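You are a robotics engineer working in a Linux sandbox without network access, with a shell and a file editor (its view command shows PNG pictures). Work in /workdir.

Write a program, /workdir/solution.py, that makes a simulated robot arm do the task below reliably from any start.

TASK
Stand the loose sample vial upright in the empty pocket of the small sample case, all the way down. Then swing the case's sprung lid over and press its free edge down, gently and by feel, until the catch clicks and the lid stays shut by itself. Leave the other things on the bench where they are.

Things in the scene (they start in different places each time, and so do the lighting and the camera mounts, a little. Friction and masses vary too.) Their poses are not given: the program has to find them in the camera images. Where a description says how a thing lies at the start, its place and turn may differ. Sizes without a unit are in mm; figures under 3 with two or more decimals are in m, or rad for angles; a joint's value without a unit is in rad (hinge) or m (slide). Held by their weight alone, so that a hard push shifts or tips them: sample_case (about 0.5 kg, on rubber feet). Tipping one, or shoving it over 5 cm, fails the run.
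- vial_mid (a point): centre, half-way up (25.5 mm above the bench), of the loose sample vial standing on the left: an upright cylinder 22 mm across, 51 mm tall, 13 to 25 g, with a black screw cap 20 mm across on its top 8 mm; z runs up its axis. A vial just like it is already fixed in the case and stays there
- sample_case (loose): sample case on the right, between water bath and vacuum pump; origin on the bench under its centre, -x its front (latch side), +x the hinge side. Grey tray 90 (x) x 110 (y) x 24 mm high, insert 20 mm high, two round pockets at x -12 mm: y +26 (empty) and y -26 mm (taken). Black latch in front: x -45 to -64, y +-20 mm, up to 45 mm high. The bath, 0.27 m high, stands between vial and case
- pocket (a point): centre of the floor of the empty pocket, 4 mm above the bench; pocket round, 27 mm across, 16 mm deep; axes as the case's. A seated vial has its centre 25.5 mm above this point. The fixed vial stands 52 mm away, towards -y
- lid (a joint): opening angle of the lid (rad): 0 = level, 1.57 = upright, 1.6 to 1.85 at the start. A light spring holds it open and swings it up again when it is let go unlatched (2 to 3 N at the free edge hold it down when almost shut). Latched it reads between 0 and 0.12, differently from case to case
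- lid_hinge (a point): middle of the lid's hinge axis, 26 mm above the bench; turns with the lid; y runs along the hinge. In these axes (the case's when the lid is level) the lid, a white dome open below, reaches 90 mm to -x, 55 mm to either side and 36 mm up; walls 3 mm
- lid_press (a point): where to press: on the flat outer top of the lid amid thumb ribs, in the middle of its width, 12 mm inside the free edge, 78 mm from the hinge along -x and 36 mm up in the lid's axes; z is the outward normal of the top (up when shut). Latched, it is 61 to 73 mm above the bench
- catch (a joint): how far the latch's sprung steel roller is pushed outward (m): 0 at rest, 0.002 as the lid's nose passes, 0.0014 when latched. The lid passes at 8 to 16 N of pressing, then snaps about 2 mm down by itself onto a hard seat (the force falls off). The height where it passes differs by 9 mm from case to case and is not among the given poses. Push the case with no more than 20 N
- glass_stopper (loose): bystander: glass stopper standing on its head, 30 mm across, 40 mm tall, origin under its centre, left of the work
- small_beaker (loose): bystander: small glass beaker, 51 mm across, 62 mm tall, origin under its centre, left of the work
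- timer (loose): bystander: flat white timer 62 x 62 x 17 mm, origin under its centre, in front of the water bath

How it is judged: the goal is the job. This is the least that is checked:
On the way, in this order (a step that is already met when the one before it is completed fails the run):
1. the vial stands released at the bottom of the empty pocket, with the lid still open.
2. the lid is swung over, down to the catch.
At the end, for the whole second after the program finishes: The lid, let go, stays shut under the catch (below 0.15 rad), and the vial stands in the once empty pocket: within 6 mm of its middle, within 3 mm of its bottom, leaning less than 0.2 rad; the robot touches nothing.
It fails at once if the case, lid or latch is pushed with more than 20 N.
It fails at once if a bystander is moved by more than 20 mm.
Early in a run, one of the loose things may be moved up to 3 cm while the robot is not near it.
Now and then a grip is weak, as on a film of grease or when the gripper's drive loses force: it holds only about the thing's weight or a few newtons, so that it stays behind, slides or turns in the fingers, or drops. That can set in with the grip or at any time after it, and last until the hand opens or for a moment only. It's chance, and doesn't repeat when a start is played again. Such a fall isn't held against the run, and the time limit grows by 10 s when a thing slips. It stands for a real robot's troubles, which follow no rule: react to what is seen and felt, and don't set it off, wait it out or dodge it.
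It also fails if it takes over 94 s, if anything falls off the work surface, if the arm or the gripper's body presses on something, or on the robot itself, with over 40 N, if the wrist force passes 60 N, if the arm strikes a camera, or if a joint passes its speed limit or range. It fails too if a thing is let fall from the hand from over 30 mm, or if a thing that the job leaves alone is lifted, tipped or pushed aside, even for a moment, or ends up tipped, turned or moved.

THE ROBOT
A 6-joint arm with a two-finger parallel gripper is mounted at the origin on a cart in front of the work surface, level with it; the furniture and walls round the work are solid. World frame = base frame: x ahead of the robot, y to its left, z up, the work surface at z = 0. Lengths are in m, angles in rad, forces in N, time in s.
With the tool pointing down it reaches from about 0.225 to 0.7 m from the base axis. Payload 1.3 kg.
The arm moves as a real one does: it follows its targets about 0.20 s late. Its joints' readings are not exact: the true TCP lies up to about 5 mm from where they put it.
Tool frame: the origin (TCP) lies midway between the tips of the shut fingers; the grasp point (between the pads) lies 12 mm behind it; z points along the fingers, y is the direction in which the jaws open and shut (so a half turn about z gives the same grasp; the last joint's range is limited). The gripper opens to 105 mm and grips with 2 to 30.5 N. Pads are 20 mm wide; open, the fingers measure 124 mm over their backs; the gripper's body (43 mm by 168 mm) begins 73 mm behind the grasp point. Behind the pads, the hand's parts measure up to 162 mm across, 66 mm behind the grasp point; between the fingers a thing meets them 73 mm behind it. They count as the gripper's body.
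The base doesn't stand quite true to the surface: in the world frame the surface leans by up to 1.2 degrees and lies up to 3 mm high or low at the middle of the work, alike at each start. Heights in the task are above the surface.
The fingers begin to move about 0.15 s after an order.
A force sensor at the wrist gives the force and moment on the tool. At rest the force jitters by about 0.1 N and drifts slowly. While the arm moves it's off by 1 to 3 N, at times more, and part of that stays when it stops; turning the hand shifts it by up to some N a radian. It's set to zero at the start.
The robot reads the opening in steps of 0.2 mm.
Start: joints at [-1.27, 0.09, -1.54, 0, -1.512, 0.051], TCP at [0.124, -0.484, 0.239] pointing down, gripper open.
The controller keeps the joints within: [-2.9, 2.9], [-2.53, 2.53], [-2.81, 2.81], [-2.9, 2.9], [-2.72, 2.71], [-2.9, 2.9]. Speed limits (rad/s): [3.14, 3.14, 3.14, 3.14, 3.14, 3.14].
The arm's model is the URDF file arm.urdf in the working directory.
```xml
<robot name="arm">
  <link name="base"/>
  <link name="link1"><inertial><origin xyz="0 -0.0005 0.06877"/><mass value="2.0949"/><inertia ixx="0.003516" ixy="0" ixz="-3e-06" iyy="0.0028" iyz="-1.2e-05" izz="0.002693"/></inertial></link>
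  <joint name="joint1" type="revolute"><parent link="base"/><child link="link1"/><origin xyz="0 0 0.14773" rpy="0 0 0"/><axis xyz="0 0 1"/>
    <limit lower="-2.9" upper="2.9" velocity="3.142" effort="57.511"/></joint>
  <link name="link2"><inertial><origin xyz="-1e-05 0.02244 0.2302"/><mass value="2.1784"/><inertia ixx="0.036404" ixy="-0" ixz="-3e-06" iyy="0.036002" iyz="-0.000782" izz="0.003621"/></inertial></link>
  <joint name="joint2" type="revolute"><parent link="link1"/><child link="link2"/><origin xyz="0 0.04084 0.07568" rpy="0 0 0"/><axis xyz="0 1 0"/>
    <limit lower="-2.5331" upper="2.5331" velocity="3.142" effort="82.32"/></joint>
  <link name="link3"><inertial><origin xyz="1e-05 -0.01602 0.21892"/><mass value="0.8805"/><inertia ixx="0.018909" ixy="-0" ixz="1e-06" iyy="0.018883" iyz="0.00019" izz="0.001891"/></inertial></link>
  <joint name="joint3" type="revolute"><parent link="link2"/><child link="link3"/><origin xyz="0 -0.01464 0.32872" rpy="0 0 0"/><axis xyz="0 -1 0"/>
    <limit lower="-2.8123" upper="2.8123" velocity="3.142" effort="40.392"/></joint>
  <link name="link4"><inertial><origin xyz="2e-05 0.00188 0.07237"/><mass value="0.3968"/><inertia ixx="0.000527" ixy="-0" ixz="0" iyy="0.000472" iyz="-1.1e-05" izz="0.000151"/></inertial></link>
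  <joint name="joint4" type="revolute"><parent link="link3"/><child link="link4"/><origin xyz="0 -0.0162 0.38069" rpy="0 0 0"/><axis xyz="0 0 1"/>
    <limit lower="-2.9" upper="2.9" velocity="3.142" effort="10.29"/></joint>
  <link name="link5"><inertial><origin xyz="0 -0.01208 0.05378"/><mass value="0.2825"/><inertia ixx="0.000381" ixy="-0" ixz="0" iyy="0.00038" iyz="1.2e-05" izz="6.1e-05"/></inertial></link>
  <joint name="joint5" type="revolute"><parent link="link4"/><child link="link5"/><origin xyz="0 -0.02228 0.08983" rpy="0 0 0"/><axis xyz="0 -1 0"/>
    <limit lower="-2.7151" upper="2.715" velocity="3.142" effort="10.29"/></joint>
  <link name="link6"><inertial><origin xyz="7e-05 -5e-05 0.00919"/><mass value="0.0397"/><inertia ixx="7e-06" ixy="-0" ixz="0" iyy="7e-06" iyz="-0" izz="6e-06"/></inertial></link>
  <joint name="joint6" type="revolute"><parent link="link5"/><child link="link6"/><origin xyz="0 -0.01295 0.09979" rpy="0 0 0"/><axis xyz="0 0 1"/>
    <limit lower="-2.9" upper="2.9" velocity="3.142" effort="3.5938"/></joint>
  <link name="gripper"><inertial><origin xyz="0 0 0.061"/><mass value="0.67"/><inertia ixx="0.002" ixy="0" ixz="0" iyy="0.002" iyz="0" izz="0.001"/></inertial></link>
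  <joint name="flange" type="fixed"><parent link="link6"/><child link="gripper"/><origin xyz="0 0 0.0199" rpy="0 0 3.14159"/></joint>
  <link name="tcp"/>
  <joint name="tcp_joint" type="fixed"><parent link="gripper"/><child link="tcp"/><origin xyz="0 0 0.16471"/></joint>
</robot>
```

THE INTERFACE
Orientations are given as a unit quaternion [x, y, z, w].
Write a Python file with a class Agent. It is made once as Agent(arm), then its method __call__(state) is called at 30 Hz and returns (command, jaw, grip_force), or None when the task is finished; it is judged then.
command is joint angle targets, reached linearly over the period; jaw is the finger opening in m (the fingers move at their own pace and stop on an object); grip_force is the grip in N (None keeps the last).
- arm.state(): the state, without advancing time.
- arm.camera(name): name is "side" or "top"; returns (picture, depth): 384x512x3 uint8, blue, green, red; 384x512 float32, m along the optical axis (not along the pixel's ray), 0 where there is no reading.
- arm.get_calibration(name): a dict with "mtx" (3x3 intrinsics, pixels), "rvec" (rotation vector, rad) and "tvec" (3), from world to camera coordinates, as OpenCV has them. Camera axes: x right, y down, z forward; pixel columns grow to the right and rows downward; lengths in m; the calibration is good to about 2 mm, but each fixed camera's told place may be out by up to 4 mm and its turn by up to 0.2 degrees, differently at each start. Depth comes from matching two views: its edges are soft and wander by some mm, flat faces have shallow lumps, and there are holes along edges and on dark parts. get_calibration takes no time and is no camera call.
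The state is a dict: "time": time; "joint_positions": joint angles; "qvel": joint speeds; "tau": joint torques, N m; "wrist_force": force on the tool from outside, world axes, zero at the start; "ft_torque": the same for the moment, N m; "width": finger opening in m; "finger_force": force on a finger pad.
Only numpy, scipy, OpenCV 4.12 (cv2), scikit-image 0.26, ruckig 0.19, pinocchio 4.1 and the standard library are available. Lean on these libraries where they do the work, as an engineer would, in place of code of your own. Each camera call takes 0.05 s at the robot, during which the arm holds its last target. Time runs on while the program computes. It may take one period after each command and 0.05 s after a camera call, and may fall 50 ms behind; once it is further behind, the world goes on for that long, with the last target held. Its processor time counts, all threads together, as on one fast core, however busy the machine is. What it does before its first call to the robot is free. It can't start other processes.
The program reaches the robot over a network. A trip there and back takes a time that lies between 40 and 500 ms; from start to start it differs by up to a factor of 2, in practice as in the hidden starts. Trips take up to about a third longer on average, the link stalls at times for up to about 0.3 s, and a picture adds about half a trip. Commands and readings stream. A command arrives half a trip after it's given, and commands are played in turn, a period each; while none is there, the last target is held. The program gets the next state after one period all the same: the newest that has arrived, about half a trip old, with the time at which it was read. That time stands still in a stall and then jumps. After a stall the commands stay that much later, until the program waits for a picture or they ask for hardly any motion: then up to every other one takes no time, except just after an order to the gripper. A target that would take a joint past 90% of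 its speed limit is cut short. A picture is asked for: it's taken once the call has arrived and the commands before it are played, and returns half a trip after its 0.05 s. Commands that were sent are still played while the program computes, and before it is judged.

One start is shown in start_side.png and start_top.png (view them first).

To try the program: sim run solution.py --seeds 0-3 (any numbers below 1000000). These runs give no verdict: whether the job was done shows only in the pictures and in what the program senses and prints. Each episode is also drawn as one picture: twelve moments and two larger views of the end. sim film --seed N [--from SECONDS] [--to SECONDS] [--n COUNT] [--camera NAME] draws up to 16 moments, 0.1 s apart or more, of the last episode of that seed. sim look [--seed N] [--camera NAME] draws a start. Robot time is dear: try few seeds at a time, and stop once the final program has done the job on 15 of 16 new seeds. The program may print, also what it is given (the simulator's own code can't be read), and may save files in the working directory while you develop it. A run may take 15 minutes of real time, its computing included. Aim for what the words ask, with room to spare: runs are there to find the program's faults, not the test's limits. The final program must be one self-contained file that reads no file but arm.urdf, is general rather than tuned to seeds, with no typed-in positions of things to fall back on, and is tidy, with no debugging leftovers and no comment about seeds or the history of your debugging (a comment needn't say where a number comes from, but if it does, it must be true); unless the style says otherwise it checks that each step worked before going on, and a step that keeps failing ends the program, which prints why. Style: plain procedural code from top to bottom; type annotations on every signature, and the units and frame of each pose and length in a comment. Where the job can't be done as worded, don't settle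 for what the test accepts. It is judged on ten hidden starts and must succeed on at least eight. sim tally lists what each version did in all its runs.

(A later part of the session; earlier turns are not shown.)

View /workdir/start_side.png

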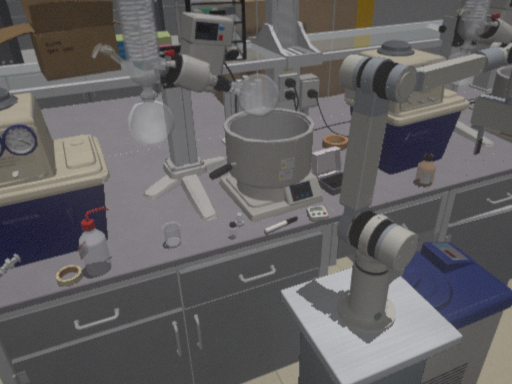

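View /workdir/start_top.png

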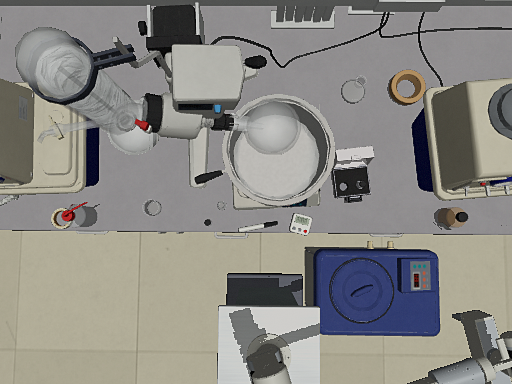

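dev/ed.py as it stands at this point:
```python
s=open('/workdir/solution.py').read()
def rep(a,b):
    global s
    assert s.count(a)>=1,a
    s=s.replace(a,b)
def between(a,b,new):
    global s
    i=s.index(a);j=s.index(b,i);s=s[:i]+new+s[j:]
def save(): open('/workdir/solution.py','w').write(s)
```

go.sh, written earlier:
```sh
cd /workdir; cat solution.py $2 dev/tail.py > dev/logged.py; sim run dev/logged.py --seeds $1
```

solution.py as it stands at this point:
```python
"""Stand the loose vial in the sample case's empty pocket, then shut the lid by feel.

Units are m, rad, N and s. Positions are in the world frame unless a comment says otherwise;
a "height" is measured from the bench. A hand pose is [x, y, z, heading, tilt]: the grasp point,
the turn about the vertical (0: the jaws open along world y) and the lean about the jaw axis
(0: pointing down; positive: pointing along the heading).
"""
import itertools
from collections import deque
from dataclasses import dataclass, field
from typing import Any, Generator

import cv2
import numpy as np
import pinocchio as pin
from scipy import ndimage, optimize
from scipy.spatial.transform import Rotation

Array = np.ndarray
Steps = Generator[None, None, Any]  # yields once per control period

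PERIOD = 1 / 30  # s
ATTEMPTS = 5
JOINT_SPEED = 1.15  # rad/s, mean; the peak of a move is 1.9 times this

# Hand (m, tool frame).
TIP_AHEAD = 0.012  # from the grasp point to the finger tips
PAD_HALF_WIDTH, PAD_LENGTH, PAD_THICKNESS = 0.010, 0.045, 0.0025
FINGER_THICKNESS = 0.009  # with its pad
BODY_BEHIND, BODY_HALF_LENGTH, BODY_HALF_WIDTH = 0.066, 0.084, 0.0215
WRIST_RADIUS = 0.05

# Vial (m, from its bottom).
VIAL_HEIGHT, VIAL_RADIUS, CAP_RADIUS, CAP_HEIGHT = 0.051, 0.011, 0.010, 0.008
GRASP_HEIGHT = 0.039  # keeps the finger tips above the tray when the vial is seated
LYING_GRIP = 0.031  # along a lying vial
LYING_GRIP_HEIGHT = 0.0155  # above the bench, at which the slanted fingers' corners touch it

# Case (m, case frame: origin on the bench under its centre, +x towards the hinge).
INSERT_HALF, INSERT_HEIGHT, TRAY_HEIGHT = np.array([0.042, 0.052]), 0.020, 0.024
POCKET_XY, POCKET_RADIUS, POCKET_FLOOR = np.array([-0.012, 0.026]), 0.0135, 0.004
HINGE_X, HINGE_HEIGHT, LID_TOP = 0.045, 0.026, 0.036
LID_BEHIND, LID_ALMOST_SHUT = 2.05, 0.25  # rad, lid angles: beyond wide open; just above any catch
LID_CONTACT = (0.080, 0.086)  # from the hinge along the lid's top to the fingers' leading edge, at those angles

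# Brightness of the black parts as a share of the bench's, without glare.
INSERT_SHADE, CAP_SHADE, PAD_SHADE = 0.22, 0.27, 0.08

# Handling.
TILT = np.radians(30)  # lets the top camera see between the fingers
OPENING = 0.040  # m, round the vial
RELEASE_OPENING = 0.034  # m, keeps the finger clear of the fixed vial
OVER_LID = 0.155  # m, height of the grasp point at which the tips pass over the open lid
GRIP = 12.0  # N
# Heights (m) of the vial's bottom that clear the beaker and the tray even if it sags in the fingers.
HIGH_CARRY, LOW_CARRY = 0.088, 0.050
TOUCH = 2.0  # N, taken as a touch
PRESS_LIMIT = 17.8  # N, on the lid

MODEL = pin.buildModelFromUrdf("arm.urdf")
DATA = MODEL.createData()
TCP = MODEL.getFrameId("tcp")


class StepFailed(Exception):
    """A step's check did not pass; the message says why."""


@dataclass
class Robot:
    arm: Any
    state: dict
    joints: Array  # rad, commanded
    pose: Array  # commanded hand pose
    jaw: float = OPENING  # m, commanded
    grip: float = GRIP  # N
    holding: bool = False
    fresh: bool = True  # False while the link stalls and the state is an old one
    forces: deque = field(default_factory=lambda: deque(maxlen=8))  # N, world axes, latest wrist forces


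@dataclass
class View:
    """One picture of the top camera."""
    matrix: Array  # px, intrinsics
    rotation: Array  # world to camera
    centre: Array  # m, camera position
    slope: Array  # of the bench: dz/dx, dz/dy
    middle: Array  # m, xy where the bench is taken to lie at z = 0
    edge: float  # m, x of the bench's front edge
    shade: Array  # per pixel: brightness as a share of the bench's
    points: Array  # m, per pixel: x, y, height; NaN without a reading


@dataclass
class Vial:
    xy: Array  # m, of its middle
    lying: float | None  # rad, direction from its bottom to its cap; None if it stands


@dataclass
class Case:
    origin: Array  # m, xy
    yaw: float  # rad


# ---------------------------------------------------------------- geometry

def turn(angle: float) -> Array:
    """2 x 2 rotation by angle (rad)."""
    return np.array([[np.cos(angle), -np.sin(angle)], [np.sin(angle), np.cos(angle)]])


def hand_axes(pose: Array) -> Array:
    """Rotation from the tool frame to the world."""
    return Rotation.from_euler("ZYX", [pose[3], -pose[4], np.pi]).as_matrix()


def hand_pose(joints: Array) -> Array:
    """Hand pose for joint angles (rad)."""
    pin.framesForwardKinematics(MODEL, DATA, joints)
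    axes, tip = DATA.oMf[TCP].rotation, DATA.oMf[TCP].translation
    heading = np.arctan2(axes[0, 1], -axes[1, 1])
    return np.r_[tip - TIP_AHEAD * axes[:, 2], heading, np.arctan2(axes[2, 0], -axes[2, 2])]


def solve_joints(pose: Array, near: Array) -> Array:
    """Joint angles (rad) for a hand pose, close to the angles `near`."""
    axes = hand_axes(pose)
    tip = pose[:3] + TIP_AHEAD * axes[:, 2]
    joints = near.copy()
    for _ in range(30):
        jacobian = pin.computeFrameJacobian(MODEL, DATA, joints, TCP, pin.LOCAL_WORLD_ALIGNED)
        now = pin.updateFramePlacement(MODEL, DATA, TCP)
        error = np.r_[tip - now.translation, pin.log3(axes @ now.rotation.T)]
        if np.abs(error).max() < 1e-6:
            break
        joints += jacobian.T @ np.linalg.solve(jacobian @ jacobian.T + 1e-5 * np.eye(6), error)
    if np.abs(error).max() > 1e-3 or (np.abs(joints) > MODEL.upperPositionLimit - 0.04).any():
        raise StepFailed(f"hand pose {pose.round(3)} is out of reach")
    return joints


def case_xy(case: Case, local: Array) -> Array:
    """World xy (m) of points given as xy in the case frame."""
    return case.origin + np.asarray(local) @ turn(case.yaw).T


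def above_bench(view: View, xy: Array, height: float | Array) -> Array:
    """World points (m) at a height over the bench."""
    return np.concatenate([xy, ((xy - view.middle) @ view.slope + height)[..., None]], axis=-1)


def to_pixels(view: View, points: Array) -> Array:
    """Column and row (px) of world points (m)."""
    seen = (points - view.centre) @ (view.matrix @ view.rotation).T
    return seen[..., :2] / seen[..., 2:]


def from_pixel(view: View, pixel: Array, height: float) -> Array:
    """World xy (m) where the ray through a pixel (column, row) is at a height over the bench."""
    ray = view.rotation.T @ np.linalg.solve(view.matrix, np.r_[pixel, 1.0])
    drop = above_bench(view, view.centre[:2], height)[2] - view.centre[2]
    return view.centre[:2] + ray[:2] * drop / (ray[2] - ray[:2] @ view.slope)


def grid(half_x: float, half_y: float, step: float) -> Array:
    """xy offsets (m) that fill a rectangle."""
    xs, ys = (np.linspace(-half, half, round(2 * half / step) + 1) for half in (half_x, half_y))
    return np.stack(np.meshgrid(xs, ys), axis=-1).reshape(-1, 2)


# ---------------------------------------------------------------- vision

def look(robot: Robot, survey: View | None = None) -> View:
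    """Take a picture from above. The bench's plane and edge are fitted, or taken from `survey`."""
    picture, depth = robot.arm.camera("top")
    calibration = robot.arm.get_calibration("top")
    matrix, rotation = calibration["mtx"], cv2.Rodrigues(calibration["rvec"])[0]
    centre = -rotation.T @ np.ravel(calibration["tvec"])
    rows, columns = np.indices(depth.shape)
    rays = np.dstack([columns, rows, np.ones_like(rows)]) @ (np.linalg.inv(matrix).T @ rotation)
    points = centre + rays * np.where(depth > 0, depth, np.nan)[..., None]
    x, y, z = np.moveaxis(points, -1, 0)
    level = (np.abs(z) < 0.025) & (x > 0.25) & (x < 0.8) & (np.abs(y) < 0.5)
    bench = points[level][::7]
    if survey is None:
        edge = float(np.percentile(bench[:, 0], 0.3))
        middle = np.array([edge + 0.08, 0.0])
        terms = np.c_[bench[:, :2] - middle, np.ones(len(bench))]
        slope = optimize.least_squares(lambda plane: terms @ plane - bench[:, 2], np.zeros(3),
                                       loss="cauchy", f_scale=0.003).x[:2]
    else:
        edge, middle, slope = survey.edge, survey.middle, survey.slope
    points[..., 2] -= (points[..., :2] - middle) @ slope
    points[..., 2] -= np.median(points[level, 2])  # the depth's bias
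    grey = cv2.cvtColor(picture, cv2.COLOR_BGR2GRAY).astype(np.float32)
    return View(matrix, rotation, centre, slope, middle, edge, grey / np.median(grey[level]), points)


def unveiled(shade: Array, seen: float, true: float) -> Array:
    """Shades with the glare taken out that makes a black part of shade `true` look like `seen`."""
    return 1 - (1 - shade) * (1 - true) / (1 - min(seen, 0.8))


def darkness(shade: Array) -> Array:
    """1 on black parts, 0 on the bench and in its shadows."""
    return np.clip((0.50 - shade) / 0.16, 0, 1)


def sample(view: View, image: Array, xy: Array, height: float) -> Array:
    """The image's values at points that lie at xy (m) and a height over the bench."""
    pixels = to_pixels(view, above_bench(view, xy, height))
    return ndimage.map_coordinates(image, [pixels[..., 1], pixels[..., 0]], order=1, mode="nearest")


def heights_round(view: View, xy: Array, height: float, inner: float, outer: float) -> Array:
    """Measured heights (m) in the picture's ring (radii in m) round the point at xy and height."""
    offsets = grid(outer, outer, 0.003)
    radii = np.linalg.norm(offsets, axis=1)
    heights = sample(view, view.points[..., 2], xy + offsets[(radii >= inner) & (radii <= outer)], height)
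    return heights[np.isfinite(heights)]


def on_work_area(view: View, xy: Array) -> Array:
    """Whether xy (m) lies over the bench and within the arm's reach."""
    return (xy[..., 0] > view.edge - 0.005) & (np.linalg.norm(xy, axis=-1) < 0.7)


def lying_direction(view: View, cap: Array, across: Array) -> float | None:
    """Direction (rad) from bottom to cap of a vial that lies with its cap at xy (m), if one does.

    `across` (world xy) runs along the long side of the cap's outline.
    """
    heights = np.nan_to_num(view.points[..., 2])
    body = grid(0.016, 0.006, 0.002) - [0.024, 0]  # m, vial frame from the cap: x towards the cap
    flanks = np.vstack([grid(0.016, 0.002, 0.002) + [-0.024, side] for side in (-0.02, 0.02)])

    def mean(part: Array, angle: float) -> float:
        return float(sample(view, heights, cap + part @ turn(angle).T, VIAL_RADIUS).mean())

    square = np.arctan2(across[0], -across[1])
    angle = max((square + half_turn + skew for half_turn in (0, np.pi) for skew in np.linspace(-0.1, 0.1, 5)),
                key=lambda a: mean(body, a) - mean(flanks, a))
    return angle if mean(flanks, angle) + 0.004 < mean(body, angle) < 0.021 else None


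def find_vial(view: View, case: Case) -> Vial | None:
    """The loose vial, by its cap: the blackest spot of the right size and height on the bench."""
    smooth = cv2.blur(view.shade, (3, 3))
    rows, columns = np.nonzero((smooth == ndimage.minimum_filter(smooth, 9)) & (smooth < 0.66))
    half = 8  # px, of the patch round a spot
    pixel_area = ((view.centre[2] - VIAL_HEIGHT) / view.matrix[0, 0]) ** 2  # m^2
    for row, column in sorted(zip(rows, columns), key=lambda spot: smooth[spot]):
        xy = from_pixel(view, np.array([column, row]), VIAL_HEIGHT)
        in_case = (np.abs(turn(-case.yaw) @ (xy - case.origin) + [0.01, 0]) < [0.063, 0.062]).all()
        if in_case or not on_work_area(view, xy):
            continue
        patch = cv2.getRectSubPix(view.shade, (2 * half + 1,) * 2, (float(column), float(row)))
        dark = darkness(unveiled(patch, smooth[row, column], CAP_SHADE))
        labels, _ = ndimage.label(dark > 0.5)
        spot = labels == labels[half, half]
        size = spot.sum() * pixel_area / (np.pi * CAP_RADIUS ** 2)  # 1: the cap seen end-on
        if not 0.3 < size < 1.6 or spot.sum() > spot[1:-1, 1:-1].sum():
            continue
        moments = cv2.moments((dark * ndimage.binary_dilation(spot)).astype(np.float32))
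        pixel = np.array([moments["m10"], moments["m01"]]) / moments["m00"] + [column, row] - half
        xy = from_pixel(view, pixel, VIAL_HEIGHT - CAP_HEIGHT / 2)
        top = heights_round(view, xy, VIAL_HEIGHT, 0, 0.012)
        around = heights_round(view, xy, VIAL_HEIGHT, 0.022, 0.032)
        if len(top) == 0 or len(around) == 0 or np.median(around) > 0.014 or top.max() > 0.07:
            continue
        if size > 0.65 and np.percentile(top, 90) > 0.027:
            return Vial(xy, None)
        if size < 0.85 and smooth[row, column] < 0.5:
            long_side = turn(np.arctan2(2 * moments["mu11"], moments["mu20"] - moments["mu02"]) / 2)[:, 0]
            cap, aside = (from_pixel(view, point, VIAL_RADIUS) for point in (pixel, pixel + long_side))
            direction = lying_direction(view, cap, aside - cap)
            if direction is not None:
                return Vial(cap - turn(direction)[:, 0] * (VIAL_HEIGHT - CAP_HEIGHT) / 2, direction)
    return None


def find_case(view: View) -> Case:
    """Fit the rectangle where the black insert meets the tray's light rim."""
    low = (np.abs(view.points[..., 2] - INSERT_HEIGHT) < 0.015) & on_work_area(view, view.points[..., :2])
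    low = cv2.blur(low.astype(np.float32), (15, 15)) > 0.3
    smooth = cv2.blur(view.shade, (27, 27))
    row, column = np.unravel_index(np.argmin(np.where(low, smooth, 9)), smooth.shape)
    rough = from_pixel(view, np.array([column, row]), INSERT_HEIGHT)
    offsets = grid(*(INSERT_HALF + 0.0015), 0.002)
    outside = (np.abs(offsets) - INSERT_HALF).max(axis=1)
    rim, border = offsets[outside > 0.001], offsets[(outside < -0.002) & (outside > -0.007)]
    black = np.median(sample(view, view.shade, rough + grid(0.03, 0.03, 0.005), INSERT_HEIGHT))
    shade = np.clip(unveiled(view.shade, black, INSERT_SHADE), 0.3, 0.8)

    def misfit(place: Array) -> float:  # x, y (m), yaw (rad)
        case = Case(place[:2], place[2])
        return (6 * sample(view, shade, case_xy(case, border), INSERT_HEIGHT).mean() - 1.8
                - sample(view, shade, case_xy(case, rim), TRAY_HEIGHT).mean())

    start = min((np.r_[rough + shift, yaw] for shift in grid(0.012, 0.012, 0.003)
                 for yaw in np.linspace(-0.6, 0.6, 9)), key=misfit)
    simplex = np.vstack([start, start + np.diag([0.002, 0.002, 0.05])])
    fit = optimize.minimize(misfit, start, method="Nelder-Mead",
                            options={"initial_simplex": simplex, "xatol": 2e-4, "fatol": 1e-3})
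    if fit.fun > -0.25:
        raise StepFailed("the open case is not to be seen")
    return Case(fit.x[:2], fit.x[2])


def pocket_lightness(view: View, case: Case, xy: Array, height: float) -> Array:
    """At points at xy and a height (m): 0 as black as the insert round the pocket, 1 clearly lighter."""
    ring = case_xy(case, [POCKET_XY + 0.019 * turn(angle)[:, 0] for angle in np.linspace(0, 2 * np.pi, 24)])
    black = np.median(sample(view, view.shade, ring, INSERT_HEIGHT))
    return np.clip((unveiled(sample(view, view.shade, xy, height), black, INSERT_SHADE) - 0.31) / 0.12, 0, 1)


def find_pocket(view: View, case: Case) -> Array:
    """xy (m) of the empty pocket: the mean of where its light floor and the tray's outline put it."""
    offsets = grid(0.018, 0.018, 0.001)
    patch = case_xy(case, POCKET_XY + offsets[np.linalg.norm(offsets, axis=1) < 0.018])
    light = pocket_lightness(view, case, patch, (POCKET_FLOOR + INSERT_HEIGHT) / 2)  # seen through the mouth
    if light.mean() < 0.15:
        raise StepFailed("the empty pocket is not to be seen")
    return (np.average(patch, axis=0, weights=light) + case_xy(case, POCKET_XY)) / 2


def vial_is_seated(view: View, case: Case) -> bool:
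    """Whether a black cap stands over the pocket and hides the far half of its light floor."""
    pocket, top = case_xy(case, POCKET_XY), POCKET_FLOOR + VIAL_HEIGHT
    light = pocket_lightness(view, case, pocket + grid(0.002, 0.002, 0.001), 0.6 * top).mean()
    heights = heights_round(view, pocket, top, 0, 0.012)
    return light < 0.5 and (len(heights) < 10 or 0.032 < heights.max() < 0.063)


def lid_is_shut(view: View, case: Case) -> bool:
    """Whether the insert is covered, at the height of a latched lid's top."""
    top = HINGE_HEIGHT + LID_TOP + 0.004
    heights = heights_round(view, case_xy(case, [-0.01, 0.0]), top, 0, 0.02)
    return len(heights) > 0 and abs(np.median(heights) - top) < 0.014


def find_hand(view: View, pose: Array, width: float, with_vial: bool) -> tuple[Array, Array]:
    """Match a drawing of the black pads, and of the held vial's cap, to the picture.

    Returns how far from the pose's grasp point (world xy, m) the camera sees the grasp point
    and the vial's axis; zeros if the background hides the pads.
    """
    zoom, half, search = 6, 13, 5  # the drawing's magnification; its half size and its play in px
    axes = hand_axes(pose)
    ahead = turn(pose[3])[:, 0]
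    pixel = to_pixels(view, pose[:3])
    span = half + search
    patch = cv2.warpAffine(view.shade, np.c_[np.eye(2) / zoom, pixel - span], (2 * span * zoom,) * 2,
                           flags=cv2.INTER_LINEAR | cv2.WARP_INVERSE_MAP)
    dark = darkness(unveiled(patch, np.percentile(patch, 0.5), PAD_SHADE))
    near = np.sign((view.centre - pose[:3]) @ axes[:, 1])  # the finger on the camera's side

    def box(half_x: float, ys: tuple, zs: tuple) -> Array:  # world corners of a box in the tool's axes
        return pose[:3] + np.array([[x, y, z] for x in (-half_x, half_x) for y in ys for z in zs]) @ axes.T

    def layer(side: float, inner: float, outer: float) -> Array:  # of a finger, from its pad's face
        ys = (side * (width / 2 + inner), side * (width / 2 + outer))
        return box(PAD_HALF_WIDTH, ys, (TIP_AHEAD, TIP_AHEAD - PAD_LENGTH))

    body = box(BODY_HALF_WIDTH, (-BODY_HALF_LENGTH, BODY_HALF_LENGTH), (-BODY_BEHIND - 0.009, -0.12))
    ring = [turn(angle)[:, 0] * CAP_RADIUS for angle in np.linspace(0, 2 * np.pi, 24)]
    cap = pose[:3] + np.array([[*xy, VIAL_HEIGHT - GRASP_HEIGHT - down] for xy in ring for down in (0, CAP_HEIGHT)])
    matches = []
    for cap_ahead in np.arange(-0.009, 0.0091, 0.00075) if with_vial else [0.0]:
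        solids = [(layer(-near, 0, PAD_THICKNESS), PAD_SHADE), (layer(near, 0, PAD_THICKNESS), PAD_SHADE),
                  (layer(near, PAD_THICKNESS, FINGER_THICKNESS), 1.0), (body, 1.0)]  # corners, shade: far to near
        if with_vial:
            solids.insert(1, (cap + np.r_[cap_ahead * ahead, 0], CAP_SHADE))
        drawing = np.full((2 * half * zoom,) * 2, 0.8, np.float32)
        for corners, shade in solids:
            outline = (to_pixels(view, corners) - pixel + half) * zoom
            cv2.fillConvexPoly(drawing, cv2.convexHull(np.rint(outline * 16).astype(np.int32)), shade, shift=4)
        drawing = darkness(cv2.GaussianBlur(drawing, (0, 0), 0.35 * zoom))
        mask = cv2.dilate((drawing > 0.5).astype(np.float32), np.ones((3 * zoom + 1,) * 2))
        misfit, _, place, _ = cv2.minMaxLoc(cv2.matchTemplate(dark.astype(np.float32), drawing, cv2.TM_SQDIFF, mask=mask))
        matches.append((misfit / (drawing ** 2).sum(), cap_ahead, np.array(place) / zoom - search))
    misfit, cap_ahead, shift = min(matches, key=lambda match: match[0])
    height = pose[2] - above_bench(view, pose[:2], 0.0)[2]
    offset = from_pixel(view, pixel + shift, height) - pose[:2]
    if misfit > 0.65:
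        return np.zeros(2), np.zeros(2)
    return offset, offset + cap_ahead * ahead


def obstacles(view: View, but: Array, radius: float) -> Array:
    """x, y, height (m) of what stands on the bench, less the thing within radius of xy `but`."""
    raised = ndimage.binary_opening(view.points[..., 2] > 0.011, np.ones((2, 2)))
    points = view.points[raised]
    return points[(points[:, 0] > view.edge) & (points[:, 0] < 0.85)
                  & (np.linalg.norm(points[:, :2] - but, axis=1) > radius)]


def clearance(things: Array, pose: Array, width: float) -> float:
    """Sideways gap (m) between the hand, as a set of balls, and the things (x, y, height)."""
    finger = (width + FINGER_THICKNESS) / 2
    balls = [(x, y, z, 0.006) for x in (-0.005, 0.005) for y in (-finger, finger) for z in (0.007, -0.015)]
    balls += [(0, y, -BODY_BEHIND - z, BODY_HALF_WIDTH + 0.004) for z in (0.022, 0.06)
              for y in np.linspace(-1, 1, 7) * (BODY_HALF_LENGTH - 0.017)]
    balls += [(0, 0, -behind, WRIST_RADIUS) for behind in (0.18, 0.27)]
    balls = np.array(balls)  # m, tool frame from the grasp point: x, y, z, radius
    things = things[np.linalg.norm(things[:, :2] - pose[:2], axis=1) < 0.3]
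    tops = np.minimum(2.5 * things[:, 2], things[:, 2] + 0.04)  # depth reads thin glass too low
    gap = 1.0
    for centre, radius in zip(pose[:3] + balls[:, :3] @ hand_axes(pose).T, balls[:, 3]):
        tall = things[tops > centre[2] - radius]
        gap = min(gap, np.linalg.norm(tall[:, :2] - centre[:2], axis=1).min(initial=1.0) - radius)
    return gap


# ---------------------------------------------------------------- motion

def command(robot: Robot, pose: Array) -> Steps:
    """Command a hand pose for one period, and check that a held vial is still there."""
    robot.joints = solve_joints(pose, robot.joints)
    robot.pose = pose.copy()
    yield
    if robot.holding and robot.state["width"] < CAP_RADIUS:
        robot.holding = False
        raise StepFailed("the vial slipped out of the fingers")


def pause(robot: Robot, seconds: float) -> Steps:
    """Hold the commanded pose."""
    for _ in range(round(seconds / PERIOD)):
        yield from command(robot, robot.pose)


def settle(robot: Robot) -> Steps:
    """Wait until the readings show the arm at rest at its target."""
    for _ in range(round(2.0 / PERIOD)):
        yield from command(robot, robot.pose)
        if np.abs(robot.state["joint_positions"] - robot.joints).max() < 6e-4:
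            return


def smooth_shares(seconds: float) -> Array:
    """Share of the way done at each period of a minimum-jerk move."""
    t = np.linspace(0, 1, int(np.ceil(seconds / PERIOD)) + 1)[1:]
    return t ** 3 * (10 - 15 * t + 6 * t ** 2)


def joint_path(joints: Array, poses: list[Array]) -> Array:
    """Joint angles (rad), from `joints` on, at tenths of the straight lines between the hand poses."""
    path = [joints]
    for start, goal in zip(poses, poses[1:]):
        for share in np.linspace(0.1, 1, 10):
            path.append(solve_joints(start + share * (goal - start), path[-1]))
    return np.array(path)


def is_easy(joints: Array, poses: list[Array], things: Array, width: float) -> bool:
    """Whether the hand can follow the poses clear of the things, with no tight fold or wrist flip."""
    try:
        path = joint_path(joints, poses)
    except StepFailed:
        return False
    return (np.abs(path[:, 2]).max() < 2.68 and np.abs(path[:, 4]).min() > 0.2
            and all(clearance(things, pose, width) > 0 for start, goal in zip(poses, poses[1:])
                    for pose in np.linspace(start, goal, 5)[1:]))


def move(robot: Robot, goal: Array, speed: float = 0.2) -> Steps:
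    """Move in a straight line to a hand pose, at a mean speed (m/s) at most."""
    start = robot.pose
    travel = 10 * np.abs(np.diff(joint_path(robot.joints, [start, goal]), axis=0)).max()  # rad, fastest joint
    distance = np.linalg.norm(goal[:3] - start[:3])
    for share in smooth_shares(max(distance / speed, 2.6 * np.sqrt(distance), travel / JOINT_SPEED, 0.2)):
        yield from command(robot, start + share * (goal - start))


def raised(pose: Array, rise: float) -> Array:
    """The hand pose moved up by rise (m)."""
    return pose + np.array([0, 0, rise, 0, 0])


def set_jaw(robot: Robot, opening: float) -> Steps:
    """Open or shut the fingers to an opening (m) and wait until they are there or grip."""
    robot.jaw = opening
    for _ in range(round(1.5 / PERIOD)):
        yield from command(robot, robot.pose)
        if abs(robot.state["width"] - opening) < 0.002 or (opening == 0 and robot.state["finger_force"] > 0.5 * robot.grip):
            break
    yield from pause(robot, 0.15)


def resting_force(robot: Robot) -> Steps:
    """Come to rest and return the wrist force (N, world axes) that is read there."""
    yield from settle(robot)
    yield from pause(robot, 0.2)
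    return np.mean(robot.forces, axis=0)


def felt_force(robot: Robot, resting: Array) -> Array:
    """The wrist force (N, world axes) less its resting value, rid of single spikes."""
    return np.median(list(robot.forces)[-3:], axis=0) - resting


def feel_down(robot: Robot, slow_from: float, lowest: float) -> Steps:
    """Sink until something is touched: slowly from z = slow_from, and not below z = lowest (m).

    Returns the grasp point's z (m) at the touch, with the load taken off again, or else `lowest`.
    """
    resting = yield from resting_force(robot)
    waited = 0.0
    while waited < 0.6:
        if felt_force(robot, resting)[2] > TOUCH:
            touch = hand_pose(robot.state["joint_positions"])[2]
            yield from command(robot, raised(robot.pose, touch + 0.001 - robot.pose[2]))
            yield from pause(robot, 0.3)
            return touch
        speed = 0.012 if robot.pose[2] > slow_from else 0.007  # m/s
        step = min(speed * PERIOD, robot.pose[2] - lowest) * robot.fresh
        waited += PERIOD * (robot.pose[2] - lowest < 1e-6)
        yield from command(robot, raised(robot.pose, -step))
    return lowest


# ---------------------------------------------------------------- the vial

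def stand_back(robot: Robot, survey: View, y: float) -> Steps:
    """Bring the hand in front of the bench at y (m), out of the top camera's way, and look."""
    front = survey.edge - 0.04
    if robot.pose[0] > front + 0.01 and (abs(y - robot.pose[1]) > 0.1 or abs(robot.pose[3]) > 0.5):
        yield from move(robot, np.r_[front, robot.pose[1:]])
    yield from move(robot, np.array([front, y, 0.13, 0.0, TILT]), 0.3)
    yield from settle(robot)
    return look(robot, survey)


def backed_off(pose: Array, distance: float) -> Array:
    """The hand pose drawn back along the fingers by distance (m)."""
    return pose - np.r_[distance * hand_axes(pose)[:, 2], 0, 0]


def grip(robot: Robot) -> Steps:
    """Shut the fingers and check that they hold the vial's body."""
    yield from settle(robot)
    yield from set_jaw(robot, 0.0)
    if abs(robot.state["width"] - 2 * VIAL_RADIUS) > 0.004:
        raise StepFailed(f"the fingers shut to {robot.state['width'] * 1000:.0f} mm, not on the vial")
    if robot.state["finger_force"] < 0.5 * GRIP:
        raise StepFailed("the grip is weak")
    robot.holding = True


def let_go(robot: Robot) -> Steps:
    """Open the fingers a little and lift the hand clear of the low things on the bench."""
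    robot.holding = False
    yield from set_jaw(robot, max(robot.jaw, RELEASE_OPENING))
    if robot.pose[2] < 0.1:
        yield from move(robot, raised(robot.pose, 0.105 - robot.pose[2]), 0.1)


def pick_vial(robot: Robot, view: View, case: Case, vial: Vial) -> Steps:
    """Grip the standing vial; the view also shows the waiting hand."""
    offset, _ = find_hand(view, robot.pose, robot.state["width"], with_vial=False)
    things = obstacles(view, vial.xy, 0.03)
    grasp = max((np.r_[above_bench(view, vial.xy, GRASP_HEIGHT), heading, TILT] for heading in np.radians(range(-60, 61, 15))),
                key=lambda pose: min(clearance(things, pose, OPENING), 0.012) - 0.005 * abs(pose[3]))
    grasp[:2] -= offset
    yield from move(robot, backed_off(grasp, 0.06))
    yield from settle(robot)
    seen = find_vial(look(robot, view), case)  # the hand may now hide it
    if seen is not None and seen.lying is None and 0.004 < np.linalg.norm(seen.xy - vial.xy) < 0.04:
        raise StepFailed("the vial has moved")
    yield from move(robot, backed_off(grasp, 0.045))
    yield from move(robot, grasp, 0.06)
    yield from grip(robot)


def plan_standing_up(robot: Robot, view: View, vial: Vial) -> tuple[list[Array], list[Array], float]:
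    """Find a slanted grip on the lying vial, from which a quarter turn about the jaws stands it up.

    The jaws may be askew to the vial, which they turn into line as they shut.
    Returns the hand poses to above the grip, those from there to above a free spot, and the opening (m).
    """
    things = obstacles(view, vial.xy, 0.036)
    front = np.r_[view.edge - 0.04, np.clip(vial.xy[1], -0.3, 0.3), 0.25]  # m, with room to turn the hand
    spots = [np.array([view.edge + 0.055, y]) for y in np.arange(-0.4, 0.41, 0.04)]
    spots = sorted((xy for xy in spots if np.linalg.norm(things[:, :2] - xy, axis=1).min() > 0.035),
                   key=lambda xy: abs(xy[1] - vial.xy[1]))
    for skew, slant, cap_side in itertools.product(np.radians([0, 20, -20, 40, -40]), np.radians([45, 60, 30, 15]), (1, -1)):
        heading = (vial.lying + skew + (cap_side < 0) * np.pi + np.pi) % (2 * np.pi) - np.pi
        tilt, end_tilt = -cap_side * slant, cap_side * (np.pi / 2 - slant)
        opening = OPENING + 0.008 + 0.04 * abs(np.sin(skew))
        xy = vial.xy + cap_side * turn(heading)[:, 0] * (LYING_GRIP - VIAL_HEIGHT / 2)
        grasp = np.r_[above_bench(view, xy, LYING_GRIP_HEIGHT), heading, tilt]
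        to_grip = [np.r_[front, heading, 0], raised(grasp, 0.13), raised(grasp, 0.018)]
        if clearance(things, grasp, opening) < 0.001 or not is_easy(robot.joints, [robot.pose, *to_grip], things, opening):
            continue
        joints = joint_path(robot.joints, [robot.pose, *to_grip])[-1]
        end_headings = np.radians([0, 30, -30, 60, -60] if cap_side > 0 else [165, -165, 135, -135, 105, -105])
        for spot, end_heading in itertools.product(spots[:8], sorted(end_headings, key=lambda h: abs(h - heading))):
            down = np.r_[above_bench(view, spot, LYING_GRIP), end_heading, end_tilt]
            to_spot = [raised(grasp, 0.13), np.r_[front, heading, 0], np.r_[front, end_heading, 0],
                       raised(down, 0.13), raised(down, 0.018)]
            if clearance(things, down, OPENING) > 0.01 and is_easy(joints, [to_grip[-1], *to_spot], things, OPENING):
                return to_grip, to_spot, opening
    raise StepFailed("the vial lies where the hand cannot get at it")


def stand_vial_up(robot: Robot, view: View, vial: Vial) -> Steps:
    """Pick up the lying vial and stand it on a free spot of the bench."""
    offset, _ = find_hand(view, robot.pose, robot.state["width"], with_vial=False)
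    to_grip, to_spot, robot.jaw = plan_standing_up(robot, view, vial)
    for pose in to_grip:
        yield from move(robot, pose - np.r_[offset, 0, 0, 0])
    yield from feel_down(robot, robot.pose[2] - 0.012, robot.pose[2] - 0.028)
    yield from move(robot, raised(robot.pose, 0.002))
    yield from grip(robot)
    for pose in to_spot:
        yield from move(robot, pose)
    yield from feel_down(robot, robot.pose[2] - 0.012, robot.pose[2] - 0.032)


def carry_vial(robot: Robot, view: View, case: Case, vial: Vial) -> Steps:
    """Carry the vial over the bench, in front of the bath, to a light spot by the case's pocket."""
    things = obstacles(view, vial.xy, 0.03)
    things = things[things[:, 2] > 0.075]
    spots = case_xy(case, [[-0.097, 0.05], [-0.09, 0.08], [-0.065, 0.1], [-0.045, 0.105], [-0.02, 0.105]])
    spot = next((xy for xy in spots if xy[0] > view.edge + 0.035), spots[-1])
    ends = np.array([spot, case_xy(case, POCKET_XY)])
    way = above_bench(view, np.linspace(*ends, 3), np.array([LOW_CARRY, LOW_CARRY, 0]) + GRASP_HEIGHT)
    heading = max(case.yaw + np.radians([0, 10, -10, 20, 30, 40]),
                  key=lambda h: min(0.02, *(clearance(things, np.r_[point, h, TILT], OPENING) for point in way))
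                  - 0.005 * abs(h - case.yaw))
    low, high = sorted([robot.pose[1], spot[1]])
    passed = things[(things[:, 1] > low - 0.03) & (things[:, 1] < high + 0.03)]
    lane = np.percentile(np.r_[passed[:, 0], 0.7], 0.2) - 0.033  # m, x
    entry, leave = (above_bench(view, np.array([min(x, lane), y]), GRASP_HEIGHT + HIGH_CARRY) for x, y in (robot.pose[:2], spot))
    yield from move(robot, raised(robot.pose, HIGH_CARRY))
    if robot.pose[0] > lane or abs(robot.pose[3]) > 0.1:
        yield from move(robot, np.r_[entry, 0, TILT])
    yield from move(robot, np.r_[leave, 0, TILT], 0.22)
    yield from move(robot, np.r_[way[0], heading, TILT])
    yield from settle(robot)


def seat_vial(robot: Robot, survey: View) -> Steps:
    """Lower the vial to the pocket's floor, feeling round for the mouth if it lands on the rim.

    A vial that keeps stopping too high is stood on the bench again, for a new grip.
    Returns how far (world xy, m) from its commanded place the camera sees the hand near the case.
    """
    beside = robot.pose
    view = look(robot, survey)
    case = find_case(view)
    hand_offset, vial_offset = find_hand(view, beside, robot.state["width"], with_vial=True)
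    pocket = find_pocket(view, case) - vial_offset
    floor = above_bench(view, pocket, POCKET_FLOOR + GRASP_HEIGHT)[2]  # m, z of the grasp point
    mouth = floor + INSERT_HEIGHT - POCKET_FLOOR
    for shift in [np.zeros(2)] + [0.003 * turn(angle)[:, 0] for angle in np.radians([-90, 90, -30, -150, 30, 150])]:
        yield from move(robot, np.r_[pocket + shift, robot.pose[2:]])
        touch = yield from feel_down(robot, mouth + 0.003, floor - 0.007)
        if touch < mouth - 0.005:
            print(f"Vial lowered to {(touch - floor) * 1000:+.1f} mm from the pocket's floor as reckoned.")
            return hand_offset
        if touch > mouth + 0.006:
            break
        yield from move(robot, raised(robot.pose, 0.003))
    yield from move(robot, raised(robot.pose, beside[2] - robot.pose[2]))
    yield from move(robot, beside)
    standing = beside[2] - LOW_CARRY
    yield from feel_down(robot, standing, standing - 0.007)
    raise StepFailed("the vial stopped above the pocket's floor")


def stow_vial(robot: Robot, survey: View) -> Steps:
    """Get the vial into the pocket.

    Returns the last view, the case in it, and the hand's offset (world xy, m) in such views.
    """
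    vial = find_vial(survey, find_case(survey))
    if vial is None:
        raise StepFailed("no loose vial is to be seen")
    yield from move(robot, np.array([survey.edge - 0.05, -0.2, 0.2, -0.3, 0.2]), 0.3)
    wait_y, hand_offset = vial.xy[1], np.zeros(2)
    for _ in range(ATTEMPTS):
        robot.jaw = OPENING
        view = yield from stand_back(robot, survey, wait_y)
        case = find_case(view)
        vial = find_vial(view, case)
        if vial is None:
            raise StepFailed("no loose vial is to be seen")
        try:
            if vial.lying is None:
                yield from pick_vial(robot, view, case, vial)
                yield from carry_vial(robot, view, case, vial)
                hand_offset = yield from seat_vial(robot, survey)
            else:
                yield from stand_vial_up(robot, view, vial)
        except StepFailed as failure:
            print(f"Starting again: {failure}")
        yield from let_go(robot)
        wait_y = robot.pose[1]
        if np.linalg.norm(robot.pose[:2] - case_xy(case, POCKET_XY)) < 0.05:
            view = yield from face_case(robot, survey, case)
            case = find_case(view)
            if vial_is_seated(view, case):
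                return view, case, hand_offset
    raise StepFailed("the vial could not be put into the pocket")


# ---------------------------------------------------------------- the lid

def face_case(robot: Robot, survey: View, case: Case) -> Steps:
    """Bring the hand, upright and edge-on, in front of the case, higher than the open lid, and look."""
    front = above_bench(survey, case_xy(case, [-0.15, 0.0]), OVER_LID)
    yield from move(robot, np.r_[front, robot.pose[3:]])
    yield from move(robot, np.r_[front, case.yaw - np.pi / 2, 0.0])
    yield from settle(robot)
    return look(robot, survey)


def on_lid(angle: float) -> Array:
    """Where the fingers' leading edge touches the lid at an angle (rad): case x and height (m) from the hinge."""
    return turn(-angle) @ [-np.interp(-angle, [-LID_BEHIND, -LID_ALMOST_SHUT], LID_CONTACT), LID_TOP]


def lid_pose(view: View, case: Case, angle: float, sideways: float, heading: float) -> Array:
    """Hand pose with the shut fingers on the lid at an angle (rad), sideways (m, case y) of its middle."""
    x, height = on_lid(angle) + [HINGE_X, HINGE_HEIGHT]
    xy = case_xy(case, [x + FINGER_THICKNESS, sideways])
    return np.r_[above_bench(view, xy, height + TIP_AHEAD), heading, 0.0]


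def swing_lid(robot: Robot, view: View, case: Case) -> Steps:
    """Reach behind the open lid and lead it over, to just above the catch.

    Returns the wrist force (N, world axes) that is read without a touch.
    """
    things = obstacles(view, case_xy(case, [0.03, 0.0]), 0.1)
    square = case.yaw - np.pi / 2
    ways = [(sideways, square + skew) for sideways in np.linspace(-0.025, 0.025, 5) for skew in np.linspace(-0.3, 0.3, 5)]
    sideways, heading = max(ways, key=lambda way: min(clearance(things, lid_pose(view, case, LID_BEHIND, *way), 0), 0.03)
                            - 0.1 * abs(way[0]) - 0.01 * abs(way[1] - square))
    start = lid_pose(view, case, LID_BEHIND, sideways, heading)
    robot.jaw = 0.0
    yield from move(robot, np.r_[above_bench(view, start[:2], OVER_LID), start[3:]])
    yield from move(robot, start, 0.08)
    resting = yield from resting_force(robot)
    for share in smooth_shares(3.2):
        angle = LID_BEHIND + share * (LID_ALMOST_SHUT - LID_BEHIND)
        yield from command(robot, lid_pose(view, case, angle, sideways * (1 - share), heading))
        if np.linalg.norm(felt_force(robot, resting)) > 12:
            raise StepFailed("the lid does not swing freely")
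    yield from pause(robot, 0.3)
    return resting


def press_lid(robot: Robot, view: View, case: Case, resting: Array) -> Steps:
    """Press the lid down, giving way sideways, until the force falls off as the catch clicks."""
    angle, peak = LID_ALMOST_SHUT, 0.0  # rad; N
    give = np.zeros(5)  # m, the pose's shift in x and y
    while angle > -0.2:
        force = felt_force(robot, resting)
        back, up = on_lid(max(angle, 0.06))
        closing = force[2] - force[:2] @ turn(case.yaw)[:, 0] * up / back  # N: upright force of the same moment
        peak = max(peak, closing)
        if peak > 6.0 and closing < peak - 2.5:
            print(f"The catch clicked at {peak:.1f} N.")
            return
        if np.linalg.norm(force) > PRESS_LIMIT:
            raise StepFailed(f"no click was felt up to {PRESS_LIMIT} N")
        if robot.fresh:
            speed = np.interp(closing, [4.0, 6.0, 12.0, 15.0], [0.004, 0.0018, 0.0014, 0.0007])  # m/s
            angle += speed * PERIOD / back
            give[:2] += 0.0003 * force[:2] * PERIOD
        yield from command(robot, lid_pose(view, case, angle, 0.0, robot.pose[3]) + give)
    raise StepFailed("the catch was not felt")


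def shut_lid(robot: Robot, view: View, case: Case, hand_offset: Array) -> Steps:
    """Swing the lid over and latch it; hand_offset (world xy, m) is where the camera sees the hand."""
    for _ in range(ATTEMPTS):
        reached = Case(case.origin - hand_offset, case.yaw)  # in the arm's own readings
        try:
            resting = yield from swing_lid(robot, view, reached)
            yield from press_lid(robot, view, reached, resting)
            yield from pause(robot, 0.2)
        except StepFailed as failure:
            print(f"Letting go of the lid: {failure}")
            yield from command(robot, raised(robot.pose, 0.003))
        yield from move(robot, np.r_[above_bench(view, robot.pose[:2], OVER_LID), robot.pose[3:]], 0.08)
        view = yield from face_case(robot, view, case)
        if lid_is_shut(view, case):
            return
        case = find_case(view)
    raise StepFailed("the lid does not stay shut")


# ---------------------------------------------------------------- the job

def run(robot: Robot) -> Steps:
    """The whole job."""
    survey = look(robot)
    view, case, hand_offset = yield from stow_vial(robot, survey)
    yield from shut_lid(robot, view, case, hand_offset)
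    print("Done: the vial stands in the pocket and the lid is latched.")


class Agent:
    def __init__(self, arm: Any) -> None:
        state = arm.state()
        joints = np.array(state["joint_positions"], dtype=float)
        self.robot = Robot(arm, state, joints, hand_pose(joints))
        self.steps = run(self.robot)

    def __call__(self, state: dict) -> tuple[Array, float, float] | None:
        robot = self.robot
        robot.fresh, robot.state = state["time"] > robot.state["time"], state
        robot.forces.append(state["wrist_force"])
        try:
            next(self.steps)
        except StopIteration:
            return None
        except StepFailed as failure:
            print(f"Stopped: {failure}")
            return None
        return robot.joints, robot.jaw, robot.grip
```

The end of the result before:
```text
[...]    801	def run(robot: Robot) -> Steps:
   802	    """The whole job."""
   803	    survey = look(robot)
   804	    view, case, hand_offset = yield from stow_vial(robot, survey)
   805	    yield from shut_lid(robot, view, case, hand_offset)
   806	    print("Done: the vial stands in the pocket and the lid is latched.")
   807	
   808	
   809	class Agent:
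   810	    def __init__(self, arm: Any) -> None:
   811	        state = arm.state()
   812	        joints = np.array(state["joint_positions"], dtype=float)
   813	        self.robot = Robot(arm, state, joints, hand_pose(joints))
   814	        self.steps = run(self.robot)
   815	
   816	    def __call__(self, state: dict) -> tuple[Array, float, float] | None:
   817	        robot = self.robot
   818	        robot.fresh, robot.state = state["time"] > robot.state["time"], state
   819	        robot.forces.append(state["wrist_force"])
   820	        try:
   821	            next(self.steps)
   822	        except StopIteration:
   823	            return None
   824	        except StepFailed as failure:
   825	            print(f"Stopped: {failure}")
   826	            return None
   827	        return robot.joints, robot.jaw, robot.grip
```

```bash
cd /workdir; python3 - <<'E'
import sys;sys.path.insert(0,'dev')
from ed import *
rep("POCKET_XY, POCKET_RADIUS, POCKET_FLOOR = np.array([-0.012, 0.026]), 0.0135, 0.004","POCKET_XY, POCKET_FLOOR = np.array([-0.012, 0.026]), 0.004")
rep("    grip: float = GRIP  # N\n","")
rep("robot.jaw, robot.grip","robot.jaw, GRIP")
rep('''        if abs(robot.state["width"] - opening) < 0.002 or (opening == 0 and robot.state["finger_force"] > 0.5 * robot.grip):
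''','''        gripping = opening == 0 and robot.state["finger_force"] > 0.5 * GRIP
        if gripping or abs(robot.state["width"] - opening) < 0.002:
''')
rep('''    raised = ndimage.binary_opening(view.points[..., 2] > 0.011, np.ones((2, 2)))
    points = view.points[raised]
''','''    points = view.points[ndimage.binary_opening(view.points[..., 2] > 0.011, np.ones((2, 2)))]
''')
rep('''        misfit, _, place, _ = cv2.minMaxLoc(cv2.matchTemplate(dark.astype(np.float32), drawing, cv2.TM_SQDIFF, mask=mask))
''','''        misfit, _, place, _ = cv2.minMaxLoc(cv2.matchTemplate(dark, drawing, cv2.TM_SQDIFF, mask=mask))
''')
rep("np.percentile(patch, 0.5), PAD_SHADE))","np.percentile(patch, 0.5), PAD_SHADE)).astype(np.float32)")
rep('''    height = pose[2] - above_bench(view, pose[:2], 0.0)[2]
    offset = from_pixel(view, pixel + shift, height) - pose[:2]
    if misfit > 0.65:
        return np.zeros(2), np.zeros(2)
''','''    if misfit > 0.65:
        return np.zeros(2), np.zeros(2)
    height = pose[2] - above_bench(view, pose[:2], 0.0)[2]
    offset = from_pixel(view, pixel + shift, height) - pose[:2]
''')
rep('''    def misfit(place: Array) -> float:  # x, y (m), yaw (rad)
        case = Case(place[:2], place[2])
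        return (6 * sample(view, shade, case_xy(case, border), INSERT_HEIGHT).mean() - 1.8
''','''    def misfit(place: Array) -> float:  # x, y (m), yaw (rad); lowest with a black border and a light rim
        case = Case(place[:2], place[2])
        return (6 * (sample(view, shade, case_xy(case, border), INSERT_HEIGHT).mean() - 0.3)
''')
rep('''def pocket_lightness''','''def locate(robot: Robot, survey: View | None = None) -> tuple[View, Case, Vial]:
    """Look, a few times if need be, for the case and the loose vial."""
    for _ in range(3):
        view = look(robot, survey)
        case = find_case(view)
        vial = find_vial(view, case)
        if vial is not None:
            return view, case, vial
    raise StepFailed("no loose vial is to be seen standing or lying on the bench")


def pocket_lightness''')
rep('''out of the top camera's way, and look."""''','''out of the top camera's way."""''')
rep('''0.13, 0.0, TILT]), 0.3)
    yield from settle(robot)
    return look(robot, survey)
''','''0.13, 0.0, TILT]), 0.3)
    yield from settle(robot)
''')
rep('''def let_go''','''def put_down(robot: Robot, view: View) -> Steps:
    """Lower the held vial until it stands on the bench below."""
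    robot.holding = False
    standing = above_bench(view, robot.pose[:2], GRASP_HEIGHT)[2]  # m, z of the grasp point
    yield from feel_down(robot, standing + 0.003, standing - 0.007)


def let_go''')
rep('''    grasp = max((np.r_[above_bench(view, vial.xy, GRASP_HEIGHT), heading, TILT] for heading in np.radians(range(-60, 61, 15))),
                key=lambda pose: min(''','''    point = above_bench(view, vial.xy, GRASP_HEIGHT)
    grasp = max((np.r_[point, heading, TILT] for heading in np.radians(range(-60, 61, 15))),
                key=lambda pose: min(''')
rep('''    for skew, slant, cap_side in itertools.product(np.radians([0, 20, -20, 40, -40]), np.radians([45, 60, 30, 15]), (1, -1)):
''','''    skews, slants = np.radians([0, 20, -20, 40, -40]), np.radians([45, 60, 30, 15])
    for skew, slant, cap_side in itertools.product(skews, slants, (1, -1)):  # cap ahead of or behind the heading
''')
rep('''        if clearance(things, grasp, opening) < 0.001 or not is_easy(robot.joints, [robot.pose, *to_grip], things, opening):
''','''        if (clearance(things, grasp, opening) < 0.001
                or not is_easy(robot.joints, [robot.pose, *to_grip], things, opening)):
''')
rep('''    spots = case_xy(case, [[-0.097''','''    # m, case frame: round the case's front left corner, the nearest to the pocket first
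    spots = case_xy(case, [[-0.097''')
rep('''    lane = np.percentile(np.r_[passed[:, 0], 0.7], 0.2) - 0.033  # m, x
    entry, leave = (above_bench(view, np.array([min(x, lane), y]), GRASP_HEIGHT + HIGH_CARRY) for x, y in (robot.pose[:2], spot))
''','''    lane = np.percentile(np.r_[passed[:, 0], 0.7], 0.2) - 0.033  # m, x: short of the tall things on the way
    entry, leave = (above_bench(view, np.array([min(x, lane), y]), GRASP_HEIGHT + HIGH_CARRY)
                    for x, y in (robot.pose[:2], spot))
''')
rep("    A vial that keeps stopping too high is stood on the bench again, for a new grip.\n","    A vial that keeps stopping too high is taken back to the spot beside the case.\n")
rep('''    standing = beside[2] - LOW_CARRY
    yield from feel_down(robot, standing, standing - 0.007)
''','')
rep('''print(f"Vial lowered to {(touch - floor) * 1000:+.1f} mm from the pocket's floor as reckoned.")''','''print(f"The vial stopped {(touch - floor) * 1000:+.1f} mm from the pocket floor's expected height.")''')
between("def stow_vial","        try:\n            if vial.lying",'''def stow_vial(robot: Robot) -> Steps:
    """Get the vial into the pocket.

    Returns the last view, the case in it, and the hand's offset (world xy, m) in such views.
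    """
    survey, _, vial = locate(robot)
    yield from move(robot, np.array([survey.edge - 0.05, -0.2, 0.2, -0.3, 0.2]), 0.3)  # round the arm's base
    wait_y, hand_offset = vial.xy[1], np.zeros(2)
    for _ in range(ATTEMPTS):
        robot.jaw = OPENING
        yield from stand_back(robot, survey, wait_y)
        view, case, vial = locate(robot, survey)
''')
rep('''            print(f"Starting again: {failure}")
''','''            print(f"Starting again: {failure}")
            if robot.holding:
                yield from put_down(robot, survey)
''')
rep("            if vial_is_seated(view, case):","            if vial_is_seated(view, case) or vial_is_seated(look(robot, survey), case):")
rep('''    ways = [(sideways, square + skew) for sideways in np.linspace(-0.025, 0.025, 5) for skew in np.linspace(-0.3, 0.3, 5)]
    sideways, heading = max(ways, key=lambda way: min(clearance(things, lid_pose(view, case, LID_BEHIND, *way), 0), 0.03)
''','''    ways = itertools.product(np.linspace(-0.025, 0.025, 5), square + np.linspace(-0.3, 0.3, 5))  # m; rad
    sideways, heading = max(ways,
                            key=lambda way: min(clearance(things, lid_pose(view, case, LID_BEHIND, *way), 0), 0.03)
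''')
rep('''    survey = look(robot)
    view, case, hand_offset = yield from stow_vial(robot, survey)''','''    view, case, hand_offset = yield from stow_vial(robot)''')
save()
E
awk 'length>120{print FILENAME": "FNR}' solution.py
cat > dev/miss.py <<'E'

_fp = find_pocket
def find_pocket(view, case): return _fp(view, case) + np.array([0.0025, -0.003])
E
(cat dev/drop.py; echo "DROP_AT=0.034"; cat dev/miss.py) > dev/x1.py
cat > dev/x2.py <<'E'

_grip = grip
_n = [0]
def grip(robot):
    _n[0] += 1
    if _n[0] == 1: yield from move(robot, raised(robot.pose, 0.014))
    yield from _grip(robot)
    if _n[0] == 1: robot.pose = robot.pose
E
bash dev/go.sh 9 dev/x1.py; bash dev/go.sh 10 dev/x2.py
```

```text
seed 9: ran (50.78 s, 1.57 s of it while the program computed)
  peaks (forces smoothed over 0.04 s; joint_speed as a share of its limit): {'wrist_N': 10.54, 'joint_speed': 0.59}
  printed:
    DROP at [0.447 0.279 0.041 0.    0.524]
    Starting again: the vial slipped out of the fingers
    The vial stopped +1.5 mm from the pocket floor's expected height.
    The catch clicked at 8.7 N.
    Done: the vial stands in the pocket and the lid is latched.
    log 15
seed 9 drawn, picture: /workdir/pics/film_32_9.png
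1 run
seed 10: ran (85.62 s, 1.68 s of it while the program computed)
  peaks (forces smoothed over 0.04 s; joint_speed as a share of its limit): {'wrist_N': 11.18, 'joint_speed': 0.6}
  printed:
    Starting again: the vial stopped above the pocket's floor
    The vial stopped -7.0 mm from the pocket floor's expected height.
    The catch clicked at 10.4 N.
    Done: the vial stands in the pocket and the lid is latched.
    log 16
seed 10 drawn, picture: /workdir/pics/film_33_10.png
1 run
```

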